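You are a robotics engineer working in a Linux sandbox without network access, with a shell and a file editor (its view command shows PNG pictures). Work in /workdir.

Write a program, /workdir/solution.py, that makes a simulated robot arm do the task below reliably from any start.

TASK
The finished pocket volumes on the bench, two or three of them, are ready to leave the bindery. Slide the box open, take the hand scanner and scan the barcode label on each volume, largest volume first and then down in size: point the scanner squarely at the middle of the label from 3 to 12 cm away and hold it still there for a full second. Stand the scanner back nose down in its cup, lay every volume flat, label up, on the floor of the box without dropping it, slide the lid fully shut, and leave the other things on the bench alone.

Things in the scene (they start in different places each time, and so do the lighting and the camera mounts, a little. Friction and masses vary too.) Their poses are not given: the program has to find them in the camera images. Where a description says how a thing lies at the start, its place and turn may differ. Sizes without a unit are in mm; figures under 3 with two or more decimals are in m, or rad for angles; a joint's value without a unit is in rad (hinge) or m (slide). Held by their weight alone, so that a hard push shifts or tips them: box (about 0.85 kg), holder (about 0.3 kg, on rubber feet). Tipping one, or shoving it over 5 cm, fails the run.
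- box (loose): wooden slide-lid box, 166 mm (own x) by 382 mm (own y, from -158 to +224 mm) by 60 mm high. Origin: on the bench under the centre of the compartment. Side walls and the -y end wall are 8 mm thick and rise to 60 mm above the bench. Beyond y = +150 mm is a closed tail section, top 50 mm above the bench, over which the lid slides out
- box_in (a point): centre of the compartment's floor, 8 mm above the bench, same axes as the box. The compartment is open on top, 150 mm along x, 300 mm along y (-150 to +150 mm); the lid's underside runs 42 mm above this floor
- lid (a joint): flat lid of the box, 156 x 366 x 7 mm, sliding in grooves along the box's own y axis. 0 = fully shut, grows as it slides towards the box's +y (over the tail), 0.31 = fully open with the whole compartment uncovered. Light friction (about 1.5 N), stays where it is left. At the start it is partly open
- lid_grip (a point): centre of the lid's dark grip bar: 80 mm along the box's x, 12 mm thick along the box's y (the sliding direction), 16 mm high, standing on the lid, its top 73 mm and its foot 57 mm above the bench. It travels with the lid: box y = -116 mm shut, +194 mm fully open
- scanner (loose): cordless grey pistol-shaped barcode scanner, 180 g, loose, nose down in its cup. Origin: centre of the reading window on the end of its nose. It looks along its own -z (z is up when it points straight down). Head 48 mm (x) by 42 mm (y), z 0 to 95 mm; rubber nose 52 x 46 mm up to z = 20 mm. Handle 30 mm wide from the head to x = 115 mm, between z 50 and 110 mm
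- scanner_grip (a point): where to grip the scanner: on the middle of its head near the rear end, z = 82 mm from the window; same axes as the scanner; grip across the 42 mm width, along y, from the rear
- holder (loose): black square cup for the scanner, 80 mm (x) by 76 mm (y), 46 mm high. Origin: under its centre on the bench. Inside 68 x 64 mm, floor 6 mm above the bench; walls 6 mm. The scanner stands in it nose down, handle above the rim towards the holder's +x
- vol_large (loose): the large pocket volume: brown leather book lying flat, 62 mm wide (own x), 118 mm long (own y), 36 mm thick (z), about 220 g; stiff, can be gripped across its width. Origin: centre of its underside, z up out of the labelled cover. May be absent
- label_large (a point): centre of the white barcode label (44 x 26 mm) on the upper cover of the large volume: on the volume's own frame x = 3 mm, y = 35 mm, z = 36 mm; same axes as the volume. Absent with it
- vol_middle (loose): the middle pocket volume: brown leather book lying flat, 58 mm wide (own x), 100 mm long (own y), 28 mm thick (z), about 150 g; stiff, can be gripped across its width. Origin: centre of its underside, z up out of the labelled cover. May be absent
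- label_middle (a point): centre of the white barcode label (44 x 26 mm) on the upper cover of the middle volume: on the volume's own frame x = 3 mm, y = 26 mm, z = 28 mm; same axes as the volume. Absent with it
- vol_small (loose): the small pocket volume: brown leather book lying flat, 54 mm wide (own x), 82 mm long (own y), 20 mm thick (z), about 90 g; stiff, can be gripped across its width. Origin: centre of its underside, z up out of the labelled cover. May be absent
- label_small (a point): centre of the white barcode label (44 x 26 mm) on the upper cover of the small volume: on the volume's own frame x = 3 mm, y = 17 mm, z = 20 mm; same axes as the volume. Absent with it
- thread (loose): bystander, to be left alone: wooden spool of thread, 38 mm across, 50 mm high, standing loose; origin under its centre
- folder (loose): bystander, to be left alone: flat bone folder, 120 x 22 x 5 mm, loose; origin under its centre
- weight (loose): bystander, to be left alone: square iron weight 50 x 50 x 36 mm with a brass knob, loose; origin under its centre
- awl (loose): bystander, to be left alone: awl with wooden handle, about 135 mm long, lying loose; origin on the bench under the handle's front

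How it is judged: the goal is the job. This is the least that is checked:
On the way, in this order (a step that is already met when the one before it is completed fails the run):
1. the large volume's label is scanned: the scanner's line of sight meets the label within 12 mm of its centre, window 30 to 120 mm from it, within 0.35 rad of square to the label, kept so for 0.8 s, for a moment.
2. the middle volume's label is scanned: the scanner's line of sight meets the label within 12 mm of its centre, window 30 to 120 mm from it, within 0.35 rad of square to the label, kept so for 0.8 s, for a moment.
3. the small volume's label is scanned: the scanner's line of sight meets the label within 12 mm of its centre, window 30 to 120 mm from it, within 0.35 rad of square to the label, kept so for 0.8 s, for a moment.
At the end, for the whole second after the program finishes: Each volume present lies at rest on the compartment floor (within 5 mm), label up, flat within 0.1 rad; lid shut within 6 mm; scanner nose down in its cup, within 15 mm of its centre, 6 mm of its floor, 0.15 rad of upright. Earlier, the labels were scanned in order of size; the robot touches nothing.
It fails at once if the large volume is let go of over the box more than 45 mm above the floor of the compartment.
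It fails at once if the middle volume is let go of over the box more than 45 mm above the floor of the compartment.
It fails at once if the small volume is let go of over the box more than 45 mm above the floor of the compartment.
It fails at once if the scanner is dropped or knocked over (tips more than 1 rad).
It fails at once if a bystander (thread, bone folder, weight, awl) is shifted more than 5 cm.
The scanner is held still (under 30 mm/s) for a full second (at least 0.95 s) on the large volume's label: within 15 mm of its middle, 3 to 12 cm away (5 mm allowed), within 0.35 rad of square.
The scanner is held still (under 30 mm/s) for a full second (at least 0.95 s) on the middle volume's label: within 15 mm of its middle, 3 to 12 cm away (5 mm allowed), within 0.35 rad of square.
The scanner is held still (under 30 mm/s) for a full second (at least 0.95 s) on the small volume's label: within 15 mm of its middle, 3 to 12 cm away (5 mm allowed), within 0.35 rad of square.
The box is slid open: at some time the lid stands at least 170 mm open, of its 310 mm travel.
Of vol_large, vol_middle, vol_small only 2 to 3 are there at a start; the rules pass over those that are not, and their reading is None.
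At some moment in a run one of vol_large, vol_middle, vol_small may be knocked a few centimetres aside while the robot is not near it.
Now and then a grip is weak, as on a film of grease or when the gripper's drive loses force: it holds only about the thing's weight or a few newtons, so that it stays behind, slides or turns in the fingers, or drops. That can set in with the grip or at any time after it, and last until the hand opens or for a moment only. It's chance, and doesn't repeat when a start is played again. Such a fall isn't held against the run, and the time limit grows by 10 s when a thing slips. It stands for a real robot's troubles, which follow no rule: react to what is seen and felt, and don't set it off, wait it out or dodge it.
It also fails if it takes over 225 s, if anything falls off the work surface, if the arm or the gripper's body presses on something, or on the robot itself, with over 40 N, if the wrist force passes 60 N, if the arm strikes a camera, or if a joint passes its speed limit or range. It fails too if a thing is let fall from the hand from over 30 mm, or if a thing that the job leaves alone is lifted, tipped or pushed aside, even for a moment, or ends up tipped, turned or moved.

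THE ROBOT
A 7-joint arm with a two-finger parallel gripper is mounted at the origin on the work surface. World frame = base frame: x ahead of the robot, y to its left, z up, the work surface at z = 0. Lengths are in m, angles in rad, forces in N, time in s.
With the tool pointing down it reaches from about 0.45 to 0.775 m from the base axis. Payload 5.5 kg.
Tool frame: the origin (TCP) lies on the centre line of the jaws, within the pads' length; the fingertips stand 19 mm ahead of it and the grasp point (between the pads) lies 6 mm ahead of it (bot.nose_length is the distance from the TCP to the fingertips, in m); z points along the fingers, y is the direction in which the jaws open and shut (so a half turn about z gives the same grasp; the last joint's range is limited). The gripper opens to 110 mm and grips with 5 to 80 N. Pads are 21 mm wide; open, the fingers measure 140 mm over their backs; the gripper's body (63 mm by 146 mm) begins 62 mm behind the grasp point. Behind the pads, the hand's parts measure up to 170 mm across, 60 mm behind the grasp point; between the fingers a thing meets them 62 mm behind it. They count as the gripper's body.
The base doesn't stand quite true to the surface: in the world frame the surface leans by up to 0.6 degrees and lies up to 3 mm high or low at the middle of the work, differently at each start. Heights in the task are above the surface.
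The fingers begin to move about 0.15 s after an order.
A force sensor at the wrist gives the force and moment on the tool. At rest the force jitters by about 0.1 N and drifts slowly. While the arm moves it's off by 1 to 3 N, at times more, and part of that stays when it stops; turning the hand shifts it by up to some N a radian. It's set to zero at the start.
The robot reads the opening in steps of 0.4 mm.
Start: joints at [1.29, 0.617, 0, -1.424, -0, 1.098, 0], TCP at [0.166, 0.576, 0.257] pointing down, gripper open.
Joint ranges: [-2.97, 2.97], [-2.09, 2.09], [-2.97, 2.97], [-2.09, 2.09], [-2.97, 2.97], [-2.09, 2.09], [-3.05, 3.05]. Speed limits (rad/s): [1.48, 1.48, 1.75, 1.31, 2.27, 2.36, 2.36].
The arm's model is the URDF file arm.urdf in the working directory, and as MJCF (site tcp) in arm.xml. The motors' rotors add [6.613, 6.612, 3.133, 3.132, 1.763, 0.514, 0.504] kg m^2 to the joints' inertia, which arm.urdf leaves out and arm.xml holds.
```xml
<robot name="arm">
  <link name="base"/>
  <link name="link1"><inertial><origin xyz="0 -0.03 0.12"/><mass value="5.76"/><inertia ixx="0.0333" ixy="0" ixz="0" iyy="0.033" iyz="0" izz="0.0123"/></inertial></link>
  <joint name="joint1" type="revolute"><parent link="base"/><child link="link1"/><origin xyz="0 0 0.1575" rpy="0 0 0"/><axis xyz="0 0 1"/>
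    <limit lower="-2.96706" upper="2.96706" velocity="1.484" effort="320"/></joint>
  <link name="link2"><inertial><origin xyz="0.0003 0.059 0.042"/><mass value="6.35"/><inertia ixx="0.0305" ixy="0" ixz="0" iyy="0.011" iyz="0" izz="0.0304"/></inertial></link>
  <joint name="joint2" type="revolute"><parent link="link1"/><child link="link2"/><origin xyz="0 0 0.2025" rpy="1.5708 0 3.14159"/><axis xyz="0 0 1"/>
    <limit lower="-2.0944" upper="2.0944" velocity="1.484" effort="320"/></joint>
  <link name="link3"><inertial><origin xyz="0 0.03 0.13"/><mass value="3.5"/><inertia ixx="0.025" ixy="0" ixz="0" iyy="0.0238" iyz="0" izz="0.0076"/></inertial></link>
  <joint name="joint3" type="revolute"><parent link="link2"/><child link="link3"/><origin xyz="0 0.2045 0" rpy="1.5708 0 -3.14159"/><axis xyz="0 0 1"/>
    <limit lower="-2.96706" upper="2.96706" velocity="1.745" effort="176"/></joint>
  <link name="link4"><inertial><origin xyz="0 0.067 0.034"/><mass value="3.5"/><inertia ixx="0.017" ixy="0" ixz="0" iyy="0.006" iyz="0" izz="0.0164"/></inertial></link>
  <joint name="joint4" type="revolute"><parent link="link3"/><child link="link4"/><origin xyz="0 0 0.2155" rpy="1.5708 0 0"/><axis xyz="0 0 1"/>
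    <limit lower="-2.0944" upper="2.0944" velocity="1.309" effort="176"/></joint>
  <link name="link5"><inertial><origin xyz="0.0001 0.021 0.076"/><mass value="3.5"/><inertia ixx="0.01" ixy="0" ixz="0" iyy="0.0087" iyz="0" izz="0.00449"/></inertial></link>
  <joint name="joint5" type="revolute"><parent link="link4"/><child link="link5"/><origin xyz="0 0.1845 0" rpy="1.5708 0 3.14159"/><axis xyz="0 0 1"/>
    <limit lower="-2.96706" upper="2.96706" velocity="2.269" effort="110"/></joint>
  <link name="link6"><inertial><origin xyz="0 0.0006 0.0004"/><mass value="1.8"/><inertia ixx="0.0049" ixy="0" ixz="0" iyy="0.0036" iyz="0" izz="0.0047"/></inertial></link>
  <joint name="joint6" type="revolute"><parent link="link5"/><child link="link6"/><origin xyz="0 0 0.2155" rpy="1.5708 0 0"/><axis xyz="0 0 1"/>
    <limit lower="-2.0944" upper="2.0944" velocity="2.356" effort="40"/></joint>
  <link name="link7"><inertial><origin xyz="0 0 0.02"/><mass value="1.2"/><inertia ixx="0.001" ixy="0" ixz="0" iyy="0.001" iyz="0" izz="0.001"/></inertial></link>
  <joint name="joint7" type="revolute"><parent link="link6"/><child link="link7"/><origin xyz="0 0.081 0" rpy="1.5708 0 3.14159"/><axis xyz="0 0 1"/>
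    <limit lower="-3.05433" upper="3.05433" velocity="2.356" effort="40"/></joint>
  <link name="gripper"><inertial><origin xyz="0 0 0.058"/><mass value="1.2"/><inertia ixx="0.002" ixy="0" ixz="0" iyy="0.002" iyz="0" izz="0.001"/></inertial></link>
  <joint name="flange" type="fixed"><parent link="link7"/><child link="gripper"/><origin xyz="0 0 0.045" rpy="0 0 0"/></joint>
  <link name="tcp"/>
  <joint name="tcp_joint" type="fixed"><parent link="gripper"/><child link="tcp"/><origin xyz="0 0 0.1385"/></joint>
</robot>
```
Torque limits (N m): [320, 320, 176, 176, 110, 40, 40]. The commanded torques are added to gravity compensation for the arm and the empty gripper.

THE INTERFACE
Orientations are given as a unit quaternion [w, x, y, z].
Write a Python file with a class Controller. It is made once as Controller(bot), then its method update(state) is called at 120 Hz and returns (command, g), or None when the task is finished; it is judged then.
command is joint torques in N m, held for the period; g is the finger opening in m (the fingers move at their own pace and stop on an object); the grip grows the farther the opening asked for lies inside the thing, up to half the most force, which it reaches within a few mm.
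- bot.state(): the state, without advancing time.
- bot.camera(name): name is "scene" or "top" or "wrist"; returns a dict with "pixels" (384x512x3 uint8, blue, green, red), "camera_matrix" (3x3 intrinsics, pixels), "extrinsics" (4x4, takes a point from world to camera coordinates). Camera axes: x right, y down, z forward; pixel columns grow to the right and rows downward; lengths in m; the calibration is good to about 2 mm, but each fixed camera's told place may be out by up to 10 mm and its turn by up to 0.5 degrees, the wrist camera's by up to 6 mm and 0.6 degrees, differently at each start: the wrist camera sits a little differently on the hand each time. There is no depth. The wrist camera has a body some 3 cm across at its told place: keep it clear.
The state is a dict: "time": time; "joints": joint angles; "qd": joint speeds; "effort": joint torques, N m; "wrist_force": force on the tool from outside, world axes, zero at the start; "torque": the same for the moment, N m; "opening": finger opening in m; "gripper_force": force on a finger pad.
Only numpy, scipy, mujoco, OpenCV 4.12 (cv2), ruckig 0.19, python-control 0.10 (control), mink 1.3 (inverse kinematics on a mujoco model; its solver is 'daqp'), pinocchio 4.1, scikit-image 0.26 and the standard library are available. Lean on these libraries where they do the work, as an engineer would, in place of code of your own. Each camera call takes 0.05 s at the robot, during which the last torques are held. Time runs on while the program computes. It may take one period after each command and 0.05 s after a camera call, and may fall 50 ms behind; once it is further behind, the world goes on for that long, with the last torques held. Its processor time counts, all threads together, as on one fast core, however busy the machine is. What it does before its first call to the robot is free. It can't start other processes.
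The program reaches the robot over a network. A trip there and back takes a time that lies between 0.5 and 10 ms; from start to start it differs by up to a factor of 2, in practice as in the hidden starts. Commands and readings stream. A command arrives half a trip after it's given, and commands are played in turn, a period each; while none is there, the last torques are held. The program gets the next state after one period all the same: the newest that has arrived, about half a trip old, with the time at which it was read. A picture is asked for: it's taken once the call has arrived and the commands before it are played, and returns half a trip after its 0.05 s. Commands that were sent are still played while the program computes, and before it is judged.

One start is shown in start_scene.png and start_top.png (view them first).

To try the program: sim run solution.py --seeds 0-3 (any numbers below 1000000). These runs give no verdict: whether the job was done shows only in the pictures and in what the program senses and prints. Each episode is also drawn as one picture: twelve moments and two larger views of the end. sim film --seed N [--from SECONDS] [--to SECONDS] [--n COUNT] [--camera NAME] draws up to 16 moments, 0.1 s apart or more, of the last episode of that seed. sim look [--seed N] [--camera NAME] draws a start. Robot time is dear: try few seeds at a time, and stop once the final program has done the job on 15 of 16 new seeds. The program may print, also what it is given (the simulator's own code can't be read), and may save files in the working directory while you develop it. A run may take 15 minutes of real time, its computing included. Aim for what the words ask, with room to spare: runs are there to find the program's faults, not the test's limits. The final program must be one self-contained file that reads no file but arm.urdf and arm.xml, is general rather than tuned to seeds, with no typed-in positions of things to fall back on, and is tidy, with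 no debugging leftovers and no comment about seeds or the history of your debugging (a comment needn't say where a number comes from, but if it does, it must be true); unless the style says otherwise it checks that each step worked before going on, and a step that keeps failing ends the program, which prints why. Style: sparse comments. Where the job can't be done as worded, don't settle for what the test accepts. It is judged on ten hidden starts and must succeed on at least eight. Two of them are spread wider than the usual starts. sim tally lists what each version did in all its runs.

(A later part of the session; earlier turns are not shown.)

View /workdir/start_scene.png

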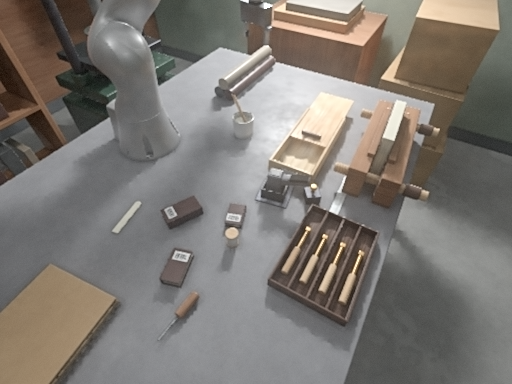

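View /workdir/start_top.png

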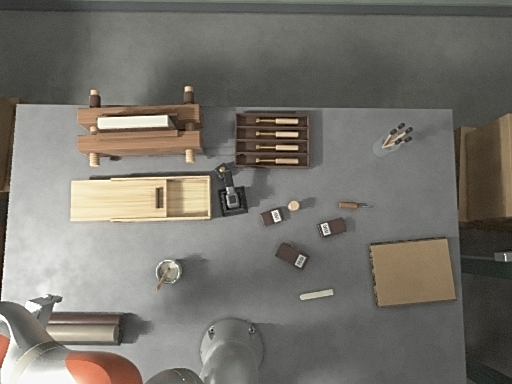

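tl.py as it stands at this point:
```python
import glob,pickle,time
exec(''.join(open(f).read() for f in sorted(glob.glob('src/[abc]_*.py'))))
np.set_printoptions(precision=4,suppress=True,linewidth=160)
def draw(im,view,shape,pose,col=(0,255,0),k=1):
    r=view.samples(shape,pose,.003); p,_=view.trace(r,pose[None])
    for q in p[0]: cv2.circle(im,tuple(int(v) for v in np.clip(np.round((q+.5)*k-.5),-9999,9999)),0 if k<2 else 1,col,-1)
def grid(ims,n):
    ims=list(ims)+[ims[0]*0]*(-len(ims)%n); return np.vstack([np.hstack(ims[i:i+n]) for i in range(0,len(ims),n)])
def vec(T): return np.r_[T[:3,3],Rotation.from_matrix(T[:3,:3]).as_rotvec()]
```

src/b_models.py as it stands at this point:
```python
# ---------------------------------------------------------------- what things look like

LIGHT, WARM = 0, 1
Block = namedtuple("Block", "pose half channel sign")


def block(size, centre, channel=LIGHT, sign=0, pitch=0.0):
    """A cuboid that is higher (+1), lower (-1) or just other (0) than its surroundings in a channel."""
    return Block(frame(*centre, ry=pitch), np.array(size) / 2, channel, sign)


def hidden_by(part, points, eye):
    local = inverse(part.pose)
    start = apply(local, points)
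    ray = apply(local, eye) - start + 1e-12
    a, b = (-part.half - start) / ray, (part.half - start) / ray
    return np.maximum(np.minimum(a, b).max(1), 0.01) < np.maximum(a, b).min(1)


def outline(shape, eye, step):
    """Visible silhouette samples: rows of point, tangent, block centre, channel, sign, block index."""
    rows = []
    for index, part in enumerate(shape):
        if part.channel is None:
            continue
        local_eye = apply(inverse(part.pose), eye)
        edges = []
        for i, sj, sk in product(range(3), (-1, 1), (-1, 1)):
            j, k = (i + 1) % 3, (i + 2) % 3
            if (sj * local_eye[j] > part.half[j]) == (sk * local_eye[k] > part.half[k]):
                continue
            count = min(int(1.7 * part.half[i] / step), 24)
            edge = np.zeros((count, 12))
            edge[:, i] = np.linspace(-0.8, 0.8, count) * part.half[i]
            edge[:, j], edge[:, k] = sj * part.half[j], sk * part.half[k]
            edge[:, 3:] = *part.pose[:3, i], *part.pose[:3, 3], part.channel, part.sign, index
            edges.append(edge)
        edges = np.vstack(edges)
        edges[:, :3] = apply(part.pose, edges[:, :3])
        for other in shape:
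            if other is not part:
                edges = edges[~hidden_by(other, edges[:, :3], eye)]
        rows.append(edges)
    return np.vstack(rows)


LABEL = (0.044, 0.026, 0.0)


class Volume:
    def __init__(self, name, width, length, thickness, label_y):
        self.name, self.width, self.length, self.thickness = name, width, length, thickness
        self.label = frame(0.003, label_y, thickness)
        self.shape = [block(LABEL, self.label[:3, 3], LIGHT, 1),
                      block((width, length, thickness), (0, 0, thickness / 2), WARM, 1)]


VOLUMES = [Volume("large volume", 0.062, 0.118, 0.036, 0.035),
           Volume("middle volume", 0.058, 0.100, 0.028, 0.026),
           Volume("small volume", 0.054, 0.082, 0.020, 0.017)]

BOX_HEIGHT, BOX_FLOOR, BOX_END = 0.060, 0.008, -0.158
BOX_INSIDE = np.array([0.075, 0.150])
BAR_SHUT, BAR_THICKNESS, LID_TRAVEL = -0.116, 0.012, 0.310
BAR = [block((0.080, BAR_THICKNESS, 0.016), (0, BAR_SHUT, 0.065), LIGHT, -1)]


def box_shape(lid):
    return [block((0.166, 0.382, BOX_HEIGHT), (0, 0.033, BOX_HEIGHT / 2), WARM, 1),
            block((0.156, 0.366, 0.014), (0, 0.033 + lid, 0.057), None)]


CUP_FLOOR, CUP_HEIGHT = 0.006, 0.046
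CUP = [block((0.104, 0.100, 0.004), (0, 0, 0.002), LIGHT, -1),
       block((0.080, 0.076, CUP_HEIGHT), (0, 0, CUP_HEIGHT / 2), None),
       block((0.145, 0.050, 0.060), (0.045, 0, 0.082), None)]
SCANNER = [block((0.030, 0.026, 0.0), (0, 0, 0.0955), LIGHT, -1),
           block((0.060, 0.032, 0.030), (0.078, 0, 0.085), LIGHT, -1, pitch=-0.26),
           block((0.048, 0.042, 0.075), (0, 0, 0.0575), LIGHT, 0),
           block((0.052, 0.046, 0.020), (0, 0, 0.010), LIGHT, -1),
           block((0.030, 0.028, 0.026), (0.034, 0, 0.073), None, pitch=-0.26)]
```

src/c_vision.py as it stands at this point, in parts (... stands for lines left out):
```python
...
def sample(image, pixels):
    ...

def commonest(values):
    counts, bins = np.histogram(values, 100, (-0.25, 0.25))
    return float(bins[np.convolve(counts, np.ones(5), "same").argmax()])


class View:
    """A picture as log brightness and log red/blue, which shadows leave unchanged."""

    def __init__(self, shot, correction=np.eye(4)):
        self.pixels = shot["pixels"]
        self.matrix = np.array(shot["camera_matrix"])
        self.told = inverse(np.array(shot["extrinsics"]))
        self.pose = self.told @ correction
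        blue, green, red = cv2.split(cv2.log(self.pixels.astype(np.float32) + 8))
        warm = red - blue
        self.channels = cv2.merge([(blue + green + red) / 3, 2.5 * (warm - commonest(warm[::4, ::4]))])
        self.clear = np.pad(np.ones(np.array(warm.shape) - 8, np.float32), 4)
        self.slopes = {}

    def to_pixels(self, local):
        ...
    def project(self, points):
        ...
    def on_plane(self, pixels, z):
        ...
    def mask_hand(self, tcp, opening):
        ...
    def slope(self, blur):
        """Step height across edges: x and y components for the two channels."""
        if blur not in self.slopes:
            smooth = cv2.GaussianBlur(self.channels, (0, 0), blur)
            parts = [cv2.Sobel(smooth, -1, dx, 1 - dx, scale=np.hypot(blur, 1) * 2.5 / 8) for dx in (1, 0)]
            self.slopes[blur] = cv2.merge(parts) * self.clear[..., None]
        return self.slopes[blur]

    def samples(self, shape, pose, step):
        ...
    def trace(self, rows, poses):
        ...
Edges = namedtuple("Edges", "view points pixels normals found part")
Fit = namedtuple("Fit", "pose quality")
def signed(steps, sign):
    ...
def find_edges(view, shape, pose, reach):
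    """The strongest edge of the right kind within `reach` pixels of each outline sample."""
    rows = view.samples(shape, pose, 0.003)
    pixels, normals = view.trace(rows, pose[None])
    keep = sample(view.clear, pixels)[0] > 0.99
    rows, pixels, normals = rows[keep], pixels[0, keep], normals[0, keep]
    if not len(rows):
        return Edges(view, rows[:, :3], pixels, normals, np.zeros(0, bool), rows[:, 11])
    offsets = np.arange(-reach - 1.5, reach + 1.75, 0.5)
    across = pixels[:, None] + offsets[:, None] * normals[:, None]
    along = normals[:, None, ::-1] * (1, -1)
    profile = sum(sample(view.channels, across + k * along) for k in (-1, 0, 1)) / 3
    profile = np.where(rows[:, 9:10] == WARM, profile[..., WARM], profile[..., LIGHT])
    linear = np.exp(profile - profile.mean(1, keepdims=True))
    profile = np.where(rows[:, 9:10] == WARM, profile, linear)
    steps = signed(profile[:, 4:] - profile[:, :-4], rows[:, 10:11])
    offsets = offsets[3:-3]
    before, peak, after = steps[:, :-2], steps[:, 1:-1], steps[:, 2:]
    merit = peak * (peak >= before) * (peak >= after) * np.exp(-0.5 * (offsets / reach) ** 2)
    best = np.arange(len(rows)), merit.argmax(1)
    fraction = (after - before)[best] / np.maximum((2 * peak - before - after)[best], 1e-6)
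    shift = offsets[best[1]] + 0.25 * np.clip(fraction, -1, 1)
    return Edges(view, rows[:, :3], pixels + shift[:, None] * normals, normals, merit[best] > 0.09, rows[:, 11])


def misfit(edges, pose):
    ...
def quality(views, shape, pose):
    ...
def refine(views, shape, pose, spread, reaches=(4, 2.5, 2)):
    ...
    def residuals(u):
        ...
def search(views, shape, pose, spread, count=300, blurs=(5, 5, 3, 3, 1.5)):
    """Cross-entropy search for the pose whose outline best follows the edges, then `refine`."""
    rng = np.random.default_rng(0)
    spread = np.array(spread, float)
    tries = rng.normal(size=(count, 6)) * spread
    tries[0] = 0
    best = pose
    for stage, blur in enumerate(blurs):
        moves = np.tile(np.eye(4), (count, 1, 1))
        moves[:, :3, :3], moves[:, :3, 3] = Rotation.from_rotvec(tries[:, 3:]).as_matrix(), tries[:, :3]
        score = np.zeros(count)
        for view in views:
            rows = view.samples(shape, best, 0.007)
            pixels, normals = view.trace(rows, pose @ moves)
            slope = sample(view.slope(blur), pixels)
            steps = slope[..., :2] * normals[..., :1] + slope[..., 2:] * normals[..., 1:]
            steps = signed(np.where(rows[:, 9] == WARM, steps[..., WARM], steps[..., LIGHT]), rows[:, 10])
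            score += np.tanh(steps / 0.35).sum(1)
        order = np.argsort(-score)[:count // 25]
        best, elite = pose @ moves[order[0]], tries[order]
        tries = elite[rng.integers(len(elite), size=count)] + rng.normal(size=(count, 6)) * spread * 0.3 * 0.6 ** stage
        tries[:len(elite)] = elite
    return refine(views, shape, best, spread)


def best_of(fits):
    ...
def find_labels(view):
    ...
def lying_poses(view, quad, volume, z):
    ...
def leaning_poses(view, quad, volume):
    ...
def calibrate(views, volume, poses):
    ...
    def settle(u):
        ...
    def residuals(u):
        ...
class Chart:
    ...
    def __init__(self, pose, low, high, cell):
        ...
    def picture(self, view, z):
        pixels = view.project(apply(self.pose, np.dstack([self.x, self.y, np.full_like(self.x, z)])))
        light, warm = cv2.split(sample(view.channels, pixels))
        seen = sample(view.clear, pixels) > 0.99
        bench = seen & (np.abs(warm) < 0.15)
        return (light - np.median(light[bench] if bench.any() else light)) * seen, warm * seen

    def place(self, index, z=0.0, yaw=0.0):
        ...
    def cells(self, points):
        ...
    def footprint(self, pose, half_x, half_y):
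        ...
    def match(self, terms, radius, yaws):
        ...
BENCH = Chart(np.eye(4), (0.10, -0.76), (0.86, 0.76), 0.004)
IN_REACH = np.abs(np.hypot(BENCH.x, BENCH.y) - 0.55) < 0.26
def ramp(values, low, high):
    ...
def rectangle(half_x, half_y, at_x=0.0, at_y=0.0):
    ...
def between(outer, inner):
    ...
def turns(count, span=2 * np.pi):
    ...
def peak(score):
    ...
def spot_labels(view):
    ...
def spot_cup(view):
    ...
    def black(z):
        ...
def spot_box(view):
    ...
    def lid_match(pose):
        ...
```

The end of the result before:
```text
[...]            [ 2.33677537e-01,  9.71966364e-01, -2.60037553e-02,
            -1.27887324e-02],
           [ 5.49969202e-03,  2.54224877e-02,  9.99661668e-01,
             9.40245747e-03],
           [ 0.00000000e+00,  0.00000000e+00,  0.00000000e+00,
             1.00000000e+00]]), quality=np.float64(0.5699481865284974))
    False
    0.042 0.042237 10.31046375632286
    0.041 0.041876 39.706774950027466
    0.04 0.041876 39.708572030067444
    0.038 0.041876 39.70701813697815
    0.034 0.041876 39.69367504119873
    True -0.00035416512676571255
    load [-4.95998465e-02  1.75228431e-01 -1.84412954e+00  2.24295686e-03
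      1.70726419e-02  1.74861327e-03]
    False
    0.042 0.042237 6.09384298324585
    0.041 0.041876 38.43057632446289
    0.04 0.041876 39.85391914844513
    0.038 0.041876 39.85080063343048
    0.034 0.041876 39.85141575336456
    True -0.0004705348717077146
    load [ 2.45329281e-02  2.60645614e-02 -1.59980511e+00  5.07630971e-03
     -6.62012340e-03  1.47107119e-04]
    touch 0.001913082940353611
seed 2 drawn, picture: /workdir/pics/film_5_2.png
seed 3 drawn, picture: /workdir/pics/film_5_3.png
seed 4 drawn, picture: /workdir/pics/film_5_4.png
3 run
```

```bash
cd /workdir; cat > t3.py <<'EOF'
from tl import *
D=[]
for f in sorted(glob.glob('data/survey*')):
    log,pics=pickle.load(open(f,'rb'))
    print('max track',np.abs([l['pe'] for l in log]).max(0))
    def mk(p,c=np.eye(4)):
        v=View(p,c); v.mask_hand(p['T'],p['opening']); v.T=p['T']; return v
    top=View(pics[0]); p0=spot_labels(top)[0].pose[:3,3]; V=[mk(p) for p in pics if p['tag']=='cal']; P=[]; vols=VOLUMES
    for v in V:
        q=min(find_labels(v),key=lambda q:np.linalg.norm(q.mean(0)-v.project(p0)))
        fits=[best_of(refine([v],vol.shape,X,[.003,.003,.006,.005,.005,.05]) for X in lying_poses(v,q,vol,0)) for vol in vols]; i=np.argmax([f.quality for f in fits]); vols=[vols[i]]; P.append(fits[i].pose)
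    corr,fit=calibrate(V,vols[0],P); print(vec(corr),[ (np.round(np.median(misfit(e,fit.pose)[e.part==0]),2),np.round(np.std(misfit(e,fit.pose)[e.part==0]),2),np.round(np.median(misfit(e,fit.pose)[e.part==1]),2)) for e in [find_edges(v,vols[0].shape,fit.pose,2) for v in V]])
    S=[mk(p,corr) for p in pics if p['tag']=='cup']+[mk(p,corr) for p in pics if p['tag']=='pre'][:1]; c=spot_cup(top)
    cf=search(S[:3],CUP,c,[.012,.012,.002,0,0,.1]); sf=search(S[:3],SCANNER,cf.pose@frame(z=.006),[.005,.005,.002,0,0,.08])
    D.append(dict(S=S,cup=cf.pose,sc=sf.pose,H=[mk(p,corr) for p in pics if p['tag']=='hand'],B=[mk(p,corr) for p in pics if p['tag']=='box'],top=top,V=V))
    print(vec(cf.pose),cf.quality,vec(sf.pose),sf.quality)
    b,lid=spot_box(top); bf=search(D[-1]['B'],box_shape(lid),b,[.012,.012,.002,0,0,.04]); lf=search(D[-1]['B'],BAR,bf.pose@frame(y=lid),[.002,.015,.002,0,0,.01]); print(vec(b),vec(bf.pose),bf.quality,lid,vec(inverse(bf.pose)@lf.pose),lf.quality)
    D[-1].update(box=bf.pose,bar=lf.pose,lid=lid)
pickle.dump(D,open('data/D.pkl','wb'))
ims=[]
for d in D:
    for v in [d['S'][3],d['S'][5],d['H'][3],d['B'][0]]:
        im=v.pixels.copy()
        if v is not d['H'][3]: draw(im,v,CUP,d['cup']); draw(im,v,SCANNER,d['sc'],(0,0,255)); draw(im,v,box_shape(d['lid']),d['box']); draw(im,v,BAR,d['bar'])
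        ims.append(im)
cv2.imwrite('z.png',grid([ims[i+4*j] for i in range(4) for j in range(3)],3))
EOF
python t3.py
```

View /workdir/z.png

```text
max track [0.0007 0.0005 0.0007]
[ 0.0008  0.0023 -0.0044  0.0039  0.0008  0.0041] [(np.float64(0.11), np.float64(0.11), np.float64(-0.1)), (np.float64(0.16), np.float64(0.09), np.float64(-0.31)), (np.float64(0.04), np.float64(0.1), np.float64(0.04)), (np.float64(0.09), np.float64(0.09), np.float64(0.01))]
[ 0.533  -0.0188 -0.0097  0.      0.      0.2678] 0.512987012987013 [ 0.5377 -0.017   0.0046  0.      0.      0.2714] 0.5094991364421416
[ 0.5556  0.256   0.      0.      0.     -0.1109] [ 0.5593  0.2653  0.0016  0.      0.     -0.1015] 0.9553571428571429 0.12000000000000001 [ 0.0016  0.1076 -0.0006  0.      0.      0.0019] 0.7586206896551724
max track [0.0007 0.0011 0.0008]
[ 0.0002 -0.0013  0.0011  0.0011  0.0031  0.0016] [(np.float64(0.23), np.float64(0.08), np.float64(-0.43)), (np.float64(0.3), np.float64(0.12), np.float64(-0.24)), (np.float64(0.14), np.float64(0.08), np.float64(-0.53)), (np.float64(0.14), np.float64(0.14), np.float64(-0.3))]
[ 0.6433 -0.1926 -0.0006  0.      0.      0.1573] 0.7307692307692307 [ 0.6375 -0.1968 -0.0004  0.      0.      0.1413] 0.5986509274873525
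[0.5667 0.172  0.     0.     0.     0.02  ] [0.5651 0.1895 0.0008 0.     0.     0.0193] 1.0 0.05199999999999998 [-0.0002  0.0406 -0.0044  0.      0.     -0.0027] 0.8103448275862069
max track [0.0002 0.0006 0.0006]
[-0.0003 -0.0045 -0.0018  0.002  -0.0017 -0.006 ] [(np.float64(0.08), np.float64(0.11), np.float64(-0.28)), (np.float64(0.05), np.float64(0.11), np.float64(-0.19)), (np.float64(0.07), np.float64(0.08), np.float64(-0.71)), (np.float64(0.08), np.float64(0.09), np.float64(-0.51))]
[ 0.646  -0.0754 -0.0077  0.      0.     -0.1599] 0.6176470588235294 [ 0.6436 -0.0717  0.0013  0.      0.     -0.2013] 0.5777777777777777
[ 0.5156  0.116   0.      0.      0.     -0.1   ] [ 0.5045  0.1241  0.0037  0.      0.     -0.0951] 0.9921259842519685 0.12000000000000001 [-0.0006  0.1125 -0.0038  0.      0.     -0.0026] 0.7586206896551724
```

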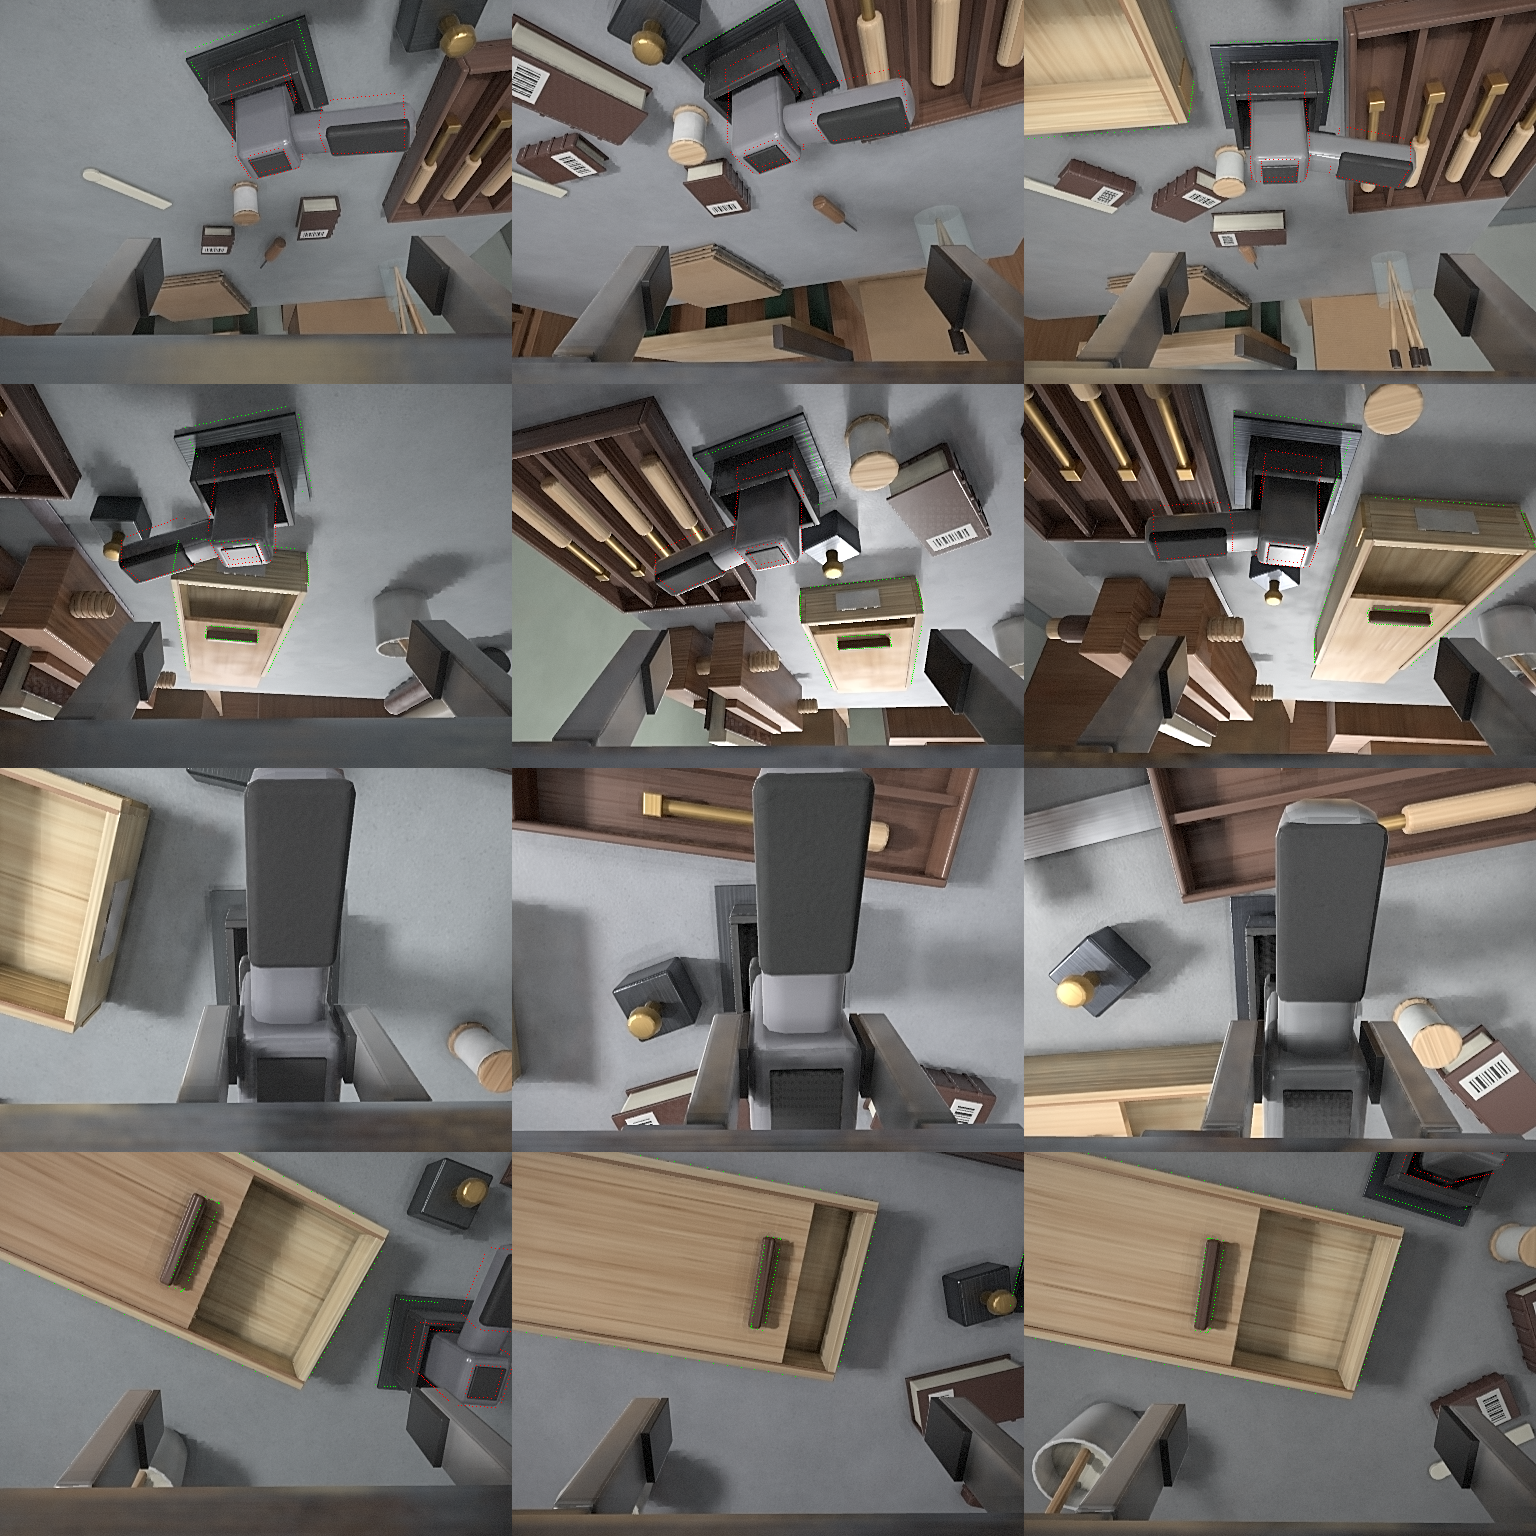

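```bash
cd /workdir; python - <<'EOF'
s=open('src/b_models.py').read()
s=s.replace("LIGHT, WARM = 0, 1","LIGHT, WARM, BROWN = range(3)").replace("(0, 0, thickness / 2), WARM, 1)","(0, 0, thickness / 2), BROWN, 1)").replace("0.065), LIGHT, -1)]","0.065), BROWN, 1)]")
open('src/b_models.py','w').write(s)
s=open('src/c_vision.py').read()
s=s.replace('''        warm = red - blue
        self.channels = cv2.merge([(blue + green + red) / 3, 2.5 * (warm - commonest(warm[::4, ::4]))])
''','''        warm, brown = red - blue, red + blue - 2 * green
        warm -= commonest(warm[::4, ::4])
        brown -= commonest(brown[::4, ::4][np.abs(warm[::4, ::4]) < 0.06])
        self.channels = cv2.merge([(blue + green + red) / 3, 2.5 * warm, 2.5 * brown])
''').replace("log brightness and log red/blue, which shadows leave unchanged","log brightness and two log colour ratios, which shadows hardly change")
s=s.replace('''    counts, bins = np.histogram(values, 100, (-0.25, 0.25))
''','''    counts, bins = np.histogram(np.append(values, np.zeros(20)), 100, (-0.2, 0.2))
''')
s=s.replace('''"""Step height across edges: x and y components for the two channels."""''','''"""Step height across edges, along columns and along rows."""''')
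s=s.replace("cv2.merge(parts) * self.clear[..., None]","[part * self.clear[..., None] for part in parts]")
s=s.replace("    profile = np.where(rows[:, 9:10] == WARM, profile[..., WARM], profile[..., LIGHT])\n","    profile = profile[np.arange(len(rows)), :, rows[:, 9].astype(int)]\n").replace("np.where(rows[:, 9:10] == WARM, profile, linear)","np.where(rows[:, 9:10] == LIGHT, linear, profile)")
a=s.index("            slope = sample(view.slope(blur)"); b=s.index("            score += np.tanh")
s=s[:a]+'''            steps = sum(sample(slope, pixels)[:, np.arange(len(rows)), rows[:, 9].astype(int)] * normals[..., axis]
                        for axis, slope in enumerate(view.slope(blur)))
'''+s[b:].replace("np.tanh(steps / 0.35)","np.tanh(signed(steps, rows[:, 10]) / 0.35)")
s=s.replace("light, warm = cv2.split(sample","light, warm, _ = cv2.split(sample")
open('src/c_vision.py','w').write(s)
EOF
python t3.py; cat > t4.py <<'EOF'
from tl import *
D=pickle.load(open('data/D.pkl','rb'))
def fitdims(make,p,key,views,zfix):
    p=np.array(p,float); U=np.array([[*d[key][:2,3],z,yaw_of(d[key])] for d,z in zip(D,zfix)])
    mk=lambda u:frame(*u[:3],rz=u[3])
    for reach in [7,5,4,3,2,2]:
        sh=make(p); E=[]
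        for k,d in enumerate(D):
            for v in views(d):
                e=find_edges(v,sh,mk(U[k]),reach); part=e.part.astype(int)
                loc=np.array([apply(inverse(sh[i].pose),x)/np.maximum(sh[i].half,1e-6) for i,x in zip(part,e.points)]); E.append((k,e,part,loc))
        def res(x):
            s=make(x[:len(p)]); u=x[len(p):].reshape(-1,4); r=[]
            for k,e,part,loc in E:
                pts=loc*0
                for i in set(part): pts[part==i]=apply(s[i].pose,loc[part==i]*s[i].half)
                r.append(misfit(e._replace(points=pts),mk(u[k]))[e.found])
            return np.concatenate(r+[(u[:,2]-zfix)*300]*20)
        x=least_squares(res,np.r_[p,U.ravel()],loss='cauchy',f_scale=.7,x_scale=.001).x; p=x[:len(p)]; U=x[len(p):].reshape(-1,4)
    print(p,U,sep='\n')
    for k,d in enumerate(D): d[key]=mk(U[k]); print([round(quality([v],make(p),d[key]),2) for v in views(d)])
    return make(p)
z=np.array([.003,-.003,-.001])
cup=fitdims(lambda p:[block((p[0],p[1],p[2]),(0,0,p[2]/2),LIGHT,-1)]+CUP[1:],[.112,.108,.005],'cup',lambda d:d['S'],z)
sc=fitdims(lambda p:[block((p[0],p[1],0),(p[2],0,p[3]),LIGHT,-1),block((p[4],p[5],p[6]),(p[7],0,p[8]),LIGHT,-1,pitch=p[9]),block((p[10],p[11],.073),(0,0,.0565),LIGHT,0),block((p[12],p[13],p[14]),(p[15],0,p[16]),LIGHT,0,pitch=p[9]),block((.08,.076,.04),(0,0,.02),None)],
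  [.028,.026,0,.096,.06,.03,.003,.076,.1,-.24,.046,.040,.09,.027,.027,.07,.082],'sc',lambda d:d['S'],z+.006)
ims=[]
for i in [0,1,3,4]:
  for d in D:
    v=d['S'][i]; im=cv2.resize(v.pixels,None,fx=2,fy=2); draw(im,v,cup,d['cup'],k=2); draw(im,v,sc,d['sc'],(0,0,255),2); ims.append(cv2.getRectSubPix(im,(512,400),tuple(2*v.project(apply(d['sc'],(.03,0,.06))))))
cv2.imwrite('z.png',grid(ims,3))
cv2.imwrite('z2.png',grid([np.clip(100+150*v.channels[...,2],0,255).astype('u1') for d in D for v in (d['B'][0],d['V'][0],d['S'][5])],3))
EOF
python t4.py
```

View /workdir/z.png

View /workdir/z2.png

```text
max track [0.0007 0.0005 0.0007]
[ 0.0008  0.0022 -0.0042  0.0041  0.0008  0.0042] [(np.float64(0.09), np.float64(0.11), np.float64(-0.05)), (np.float64(0.12), np.float64(0.08), np.float64(-0.31)), (np.float64(0.04), np.float64(0.1), np.float64(-0.06)), (np.float64(0.06), np.float64(0.1), np.float64(-0.06))]
[ 0.5353 -0.0218  0.0039  0.      0.      0.2638] 0.6064516129032258 [ 0.5379 -0.0155  0.0105  0.      0.      0.2681] 0.588135593220339
[ 0.5556  0.256   0.      0.      0.     -0.1109] [ 0.5594  0.2653  0.0013  0.      0.     -0.1014] 0.9557522123893806 0.12000000000000001 [-0.0012  0.1174 -0.0013  0.      0.      0.0062] 0.5775862068965517
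max track [0.0007 0.0011 0.0008]
[ 0.     -0.0016  0.0013  0.0005  0.0039  0.0012] [(np.float64(0.19), np.float64(0.08), np.float64(-0.29)), (np.float64(0.23), np.float64(0.11), np.float64(-0.18)), (np.float64(0.11), np.float64(0.08), np.float64(-0.32)), (np.float64(0.09), np.float64(0.13), np.float64(-0.33))]
[ 0.6428 -0.192   0.0027  0.      0.      0.1441] 0.6794871794871795 [ 0.6375 -0.1977  0.0055  0.      0.      0.081 ] 0.5024793388429752
[0.5667 0.172  0.     0.     0.     0.02  ] [0.5652 0.1894 0.0006 0.     0.     0.0197] 1.0 0.05199999999999998 [-0.0027  0.0437 -0.004   0.      0.      0.0015] 0.6724137931034483
max track [0.0002 0.0006 0.0006]
[-0.0003 -0.0046 -0.0017  0.002  -0.0017 -0.006 ] [(np.float64(0.08), np.float64(0.11), np.float64(-0.3)), (np.float64(0.04), np.float64(0.12), np.float64(-0.29)), (np.float64(0.06), np.float64(0.08), np.float64(-0.6)), (np.float64(0.07), np.float64(0.09), np.float64(-0.49))]
[ 0.646  -0.0754 -0.0077  0.      0.     -0.1603] 0.6176470588235294 [ 0.6436 -0.0717  0.0014  0.      0.     -0.2017] 0.5692307692307692
[ 0.5156  0.116   0.      0.      0.     -0.1   ] [ 0.5045  0.1241  0.0037  0.      0.     -0.0952] 1.0 0.12000000000000001 [ 0.0026  0.1132 -0.0072  0.      0.     -0.0066] 0.5862068965517241
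[0.1102 0.1056 0.0046]
[[ 0.5376 -0.0181  0.0036  0.2613]
 [ 0.6403 -0.1963 -0.0019  0.1629]
 [ 0.6428 -0.0738 -0.0002 -0.1565]]
[np.float64(1.0), np.float64(0.96), np.float64(0.92), np.float64(1.0), np.float64(0.96), np.float64(0.97), np.float64(0.98)]
[np.float64(0.98), np.float64(1.0), np.float64(1.0), np.float64(1.0), np.float64(1.0), np.float64(0.97), np.float64(1.0)]
[np.float64(1.0), np.float64(1.0), np.float64(0.63), np.float64(1.0), np.float64(1.0), np.float64(0.93), np.float64(1.0)]
[ 0.0304  0.0265  0.0004  0.0967  0.0588  0.03    0.0069  0.0788  0.0956 -0.2099  0.044   0.0408  0.0899  0.029   0.0187  0.0688  0.0832]
[[ 0.5373 -0.0154  0.0084  0.2545]
 [ 0.6371 -0.1974  0.0035  0.1537]
 [ 0.6432 -0.0737  0.0047 -0.1672]]
[np.float64(0.87), np.float64(0.95), np.float64(0.85), np.float64(0.94), np.float64(0.95), np.float64(0.89), np.float64(0.9)]
[np.float64(0.89), np.float64(0.99), np.float64(0.85), np.float64(0.84), np.float64(0.95), np.float64(0.94), np.float64(0.93)]
[np.float64(0.89), np.float64(0.99), np.float64(0.84), np.float64(0.87), np.float64(0.89), np.float64(0.85), np.float64(0.8)]
```

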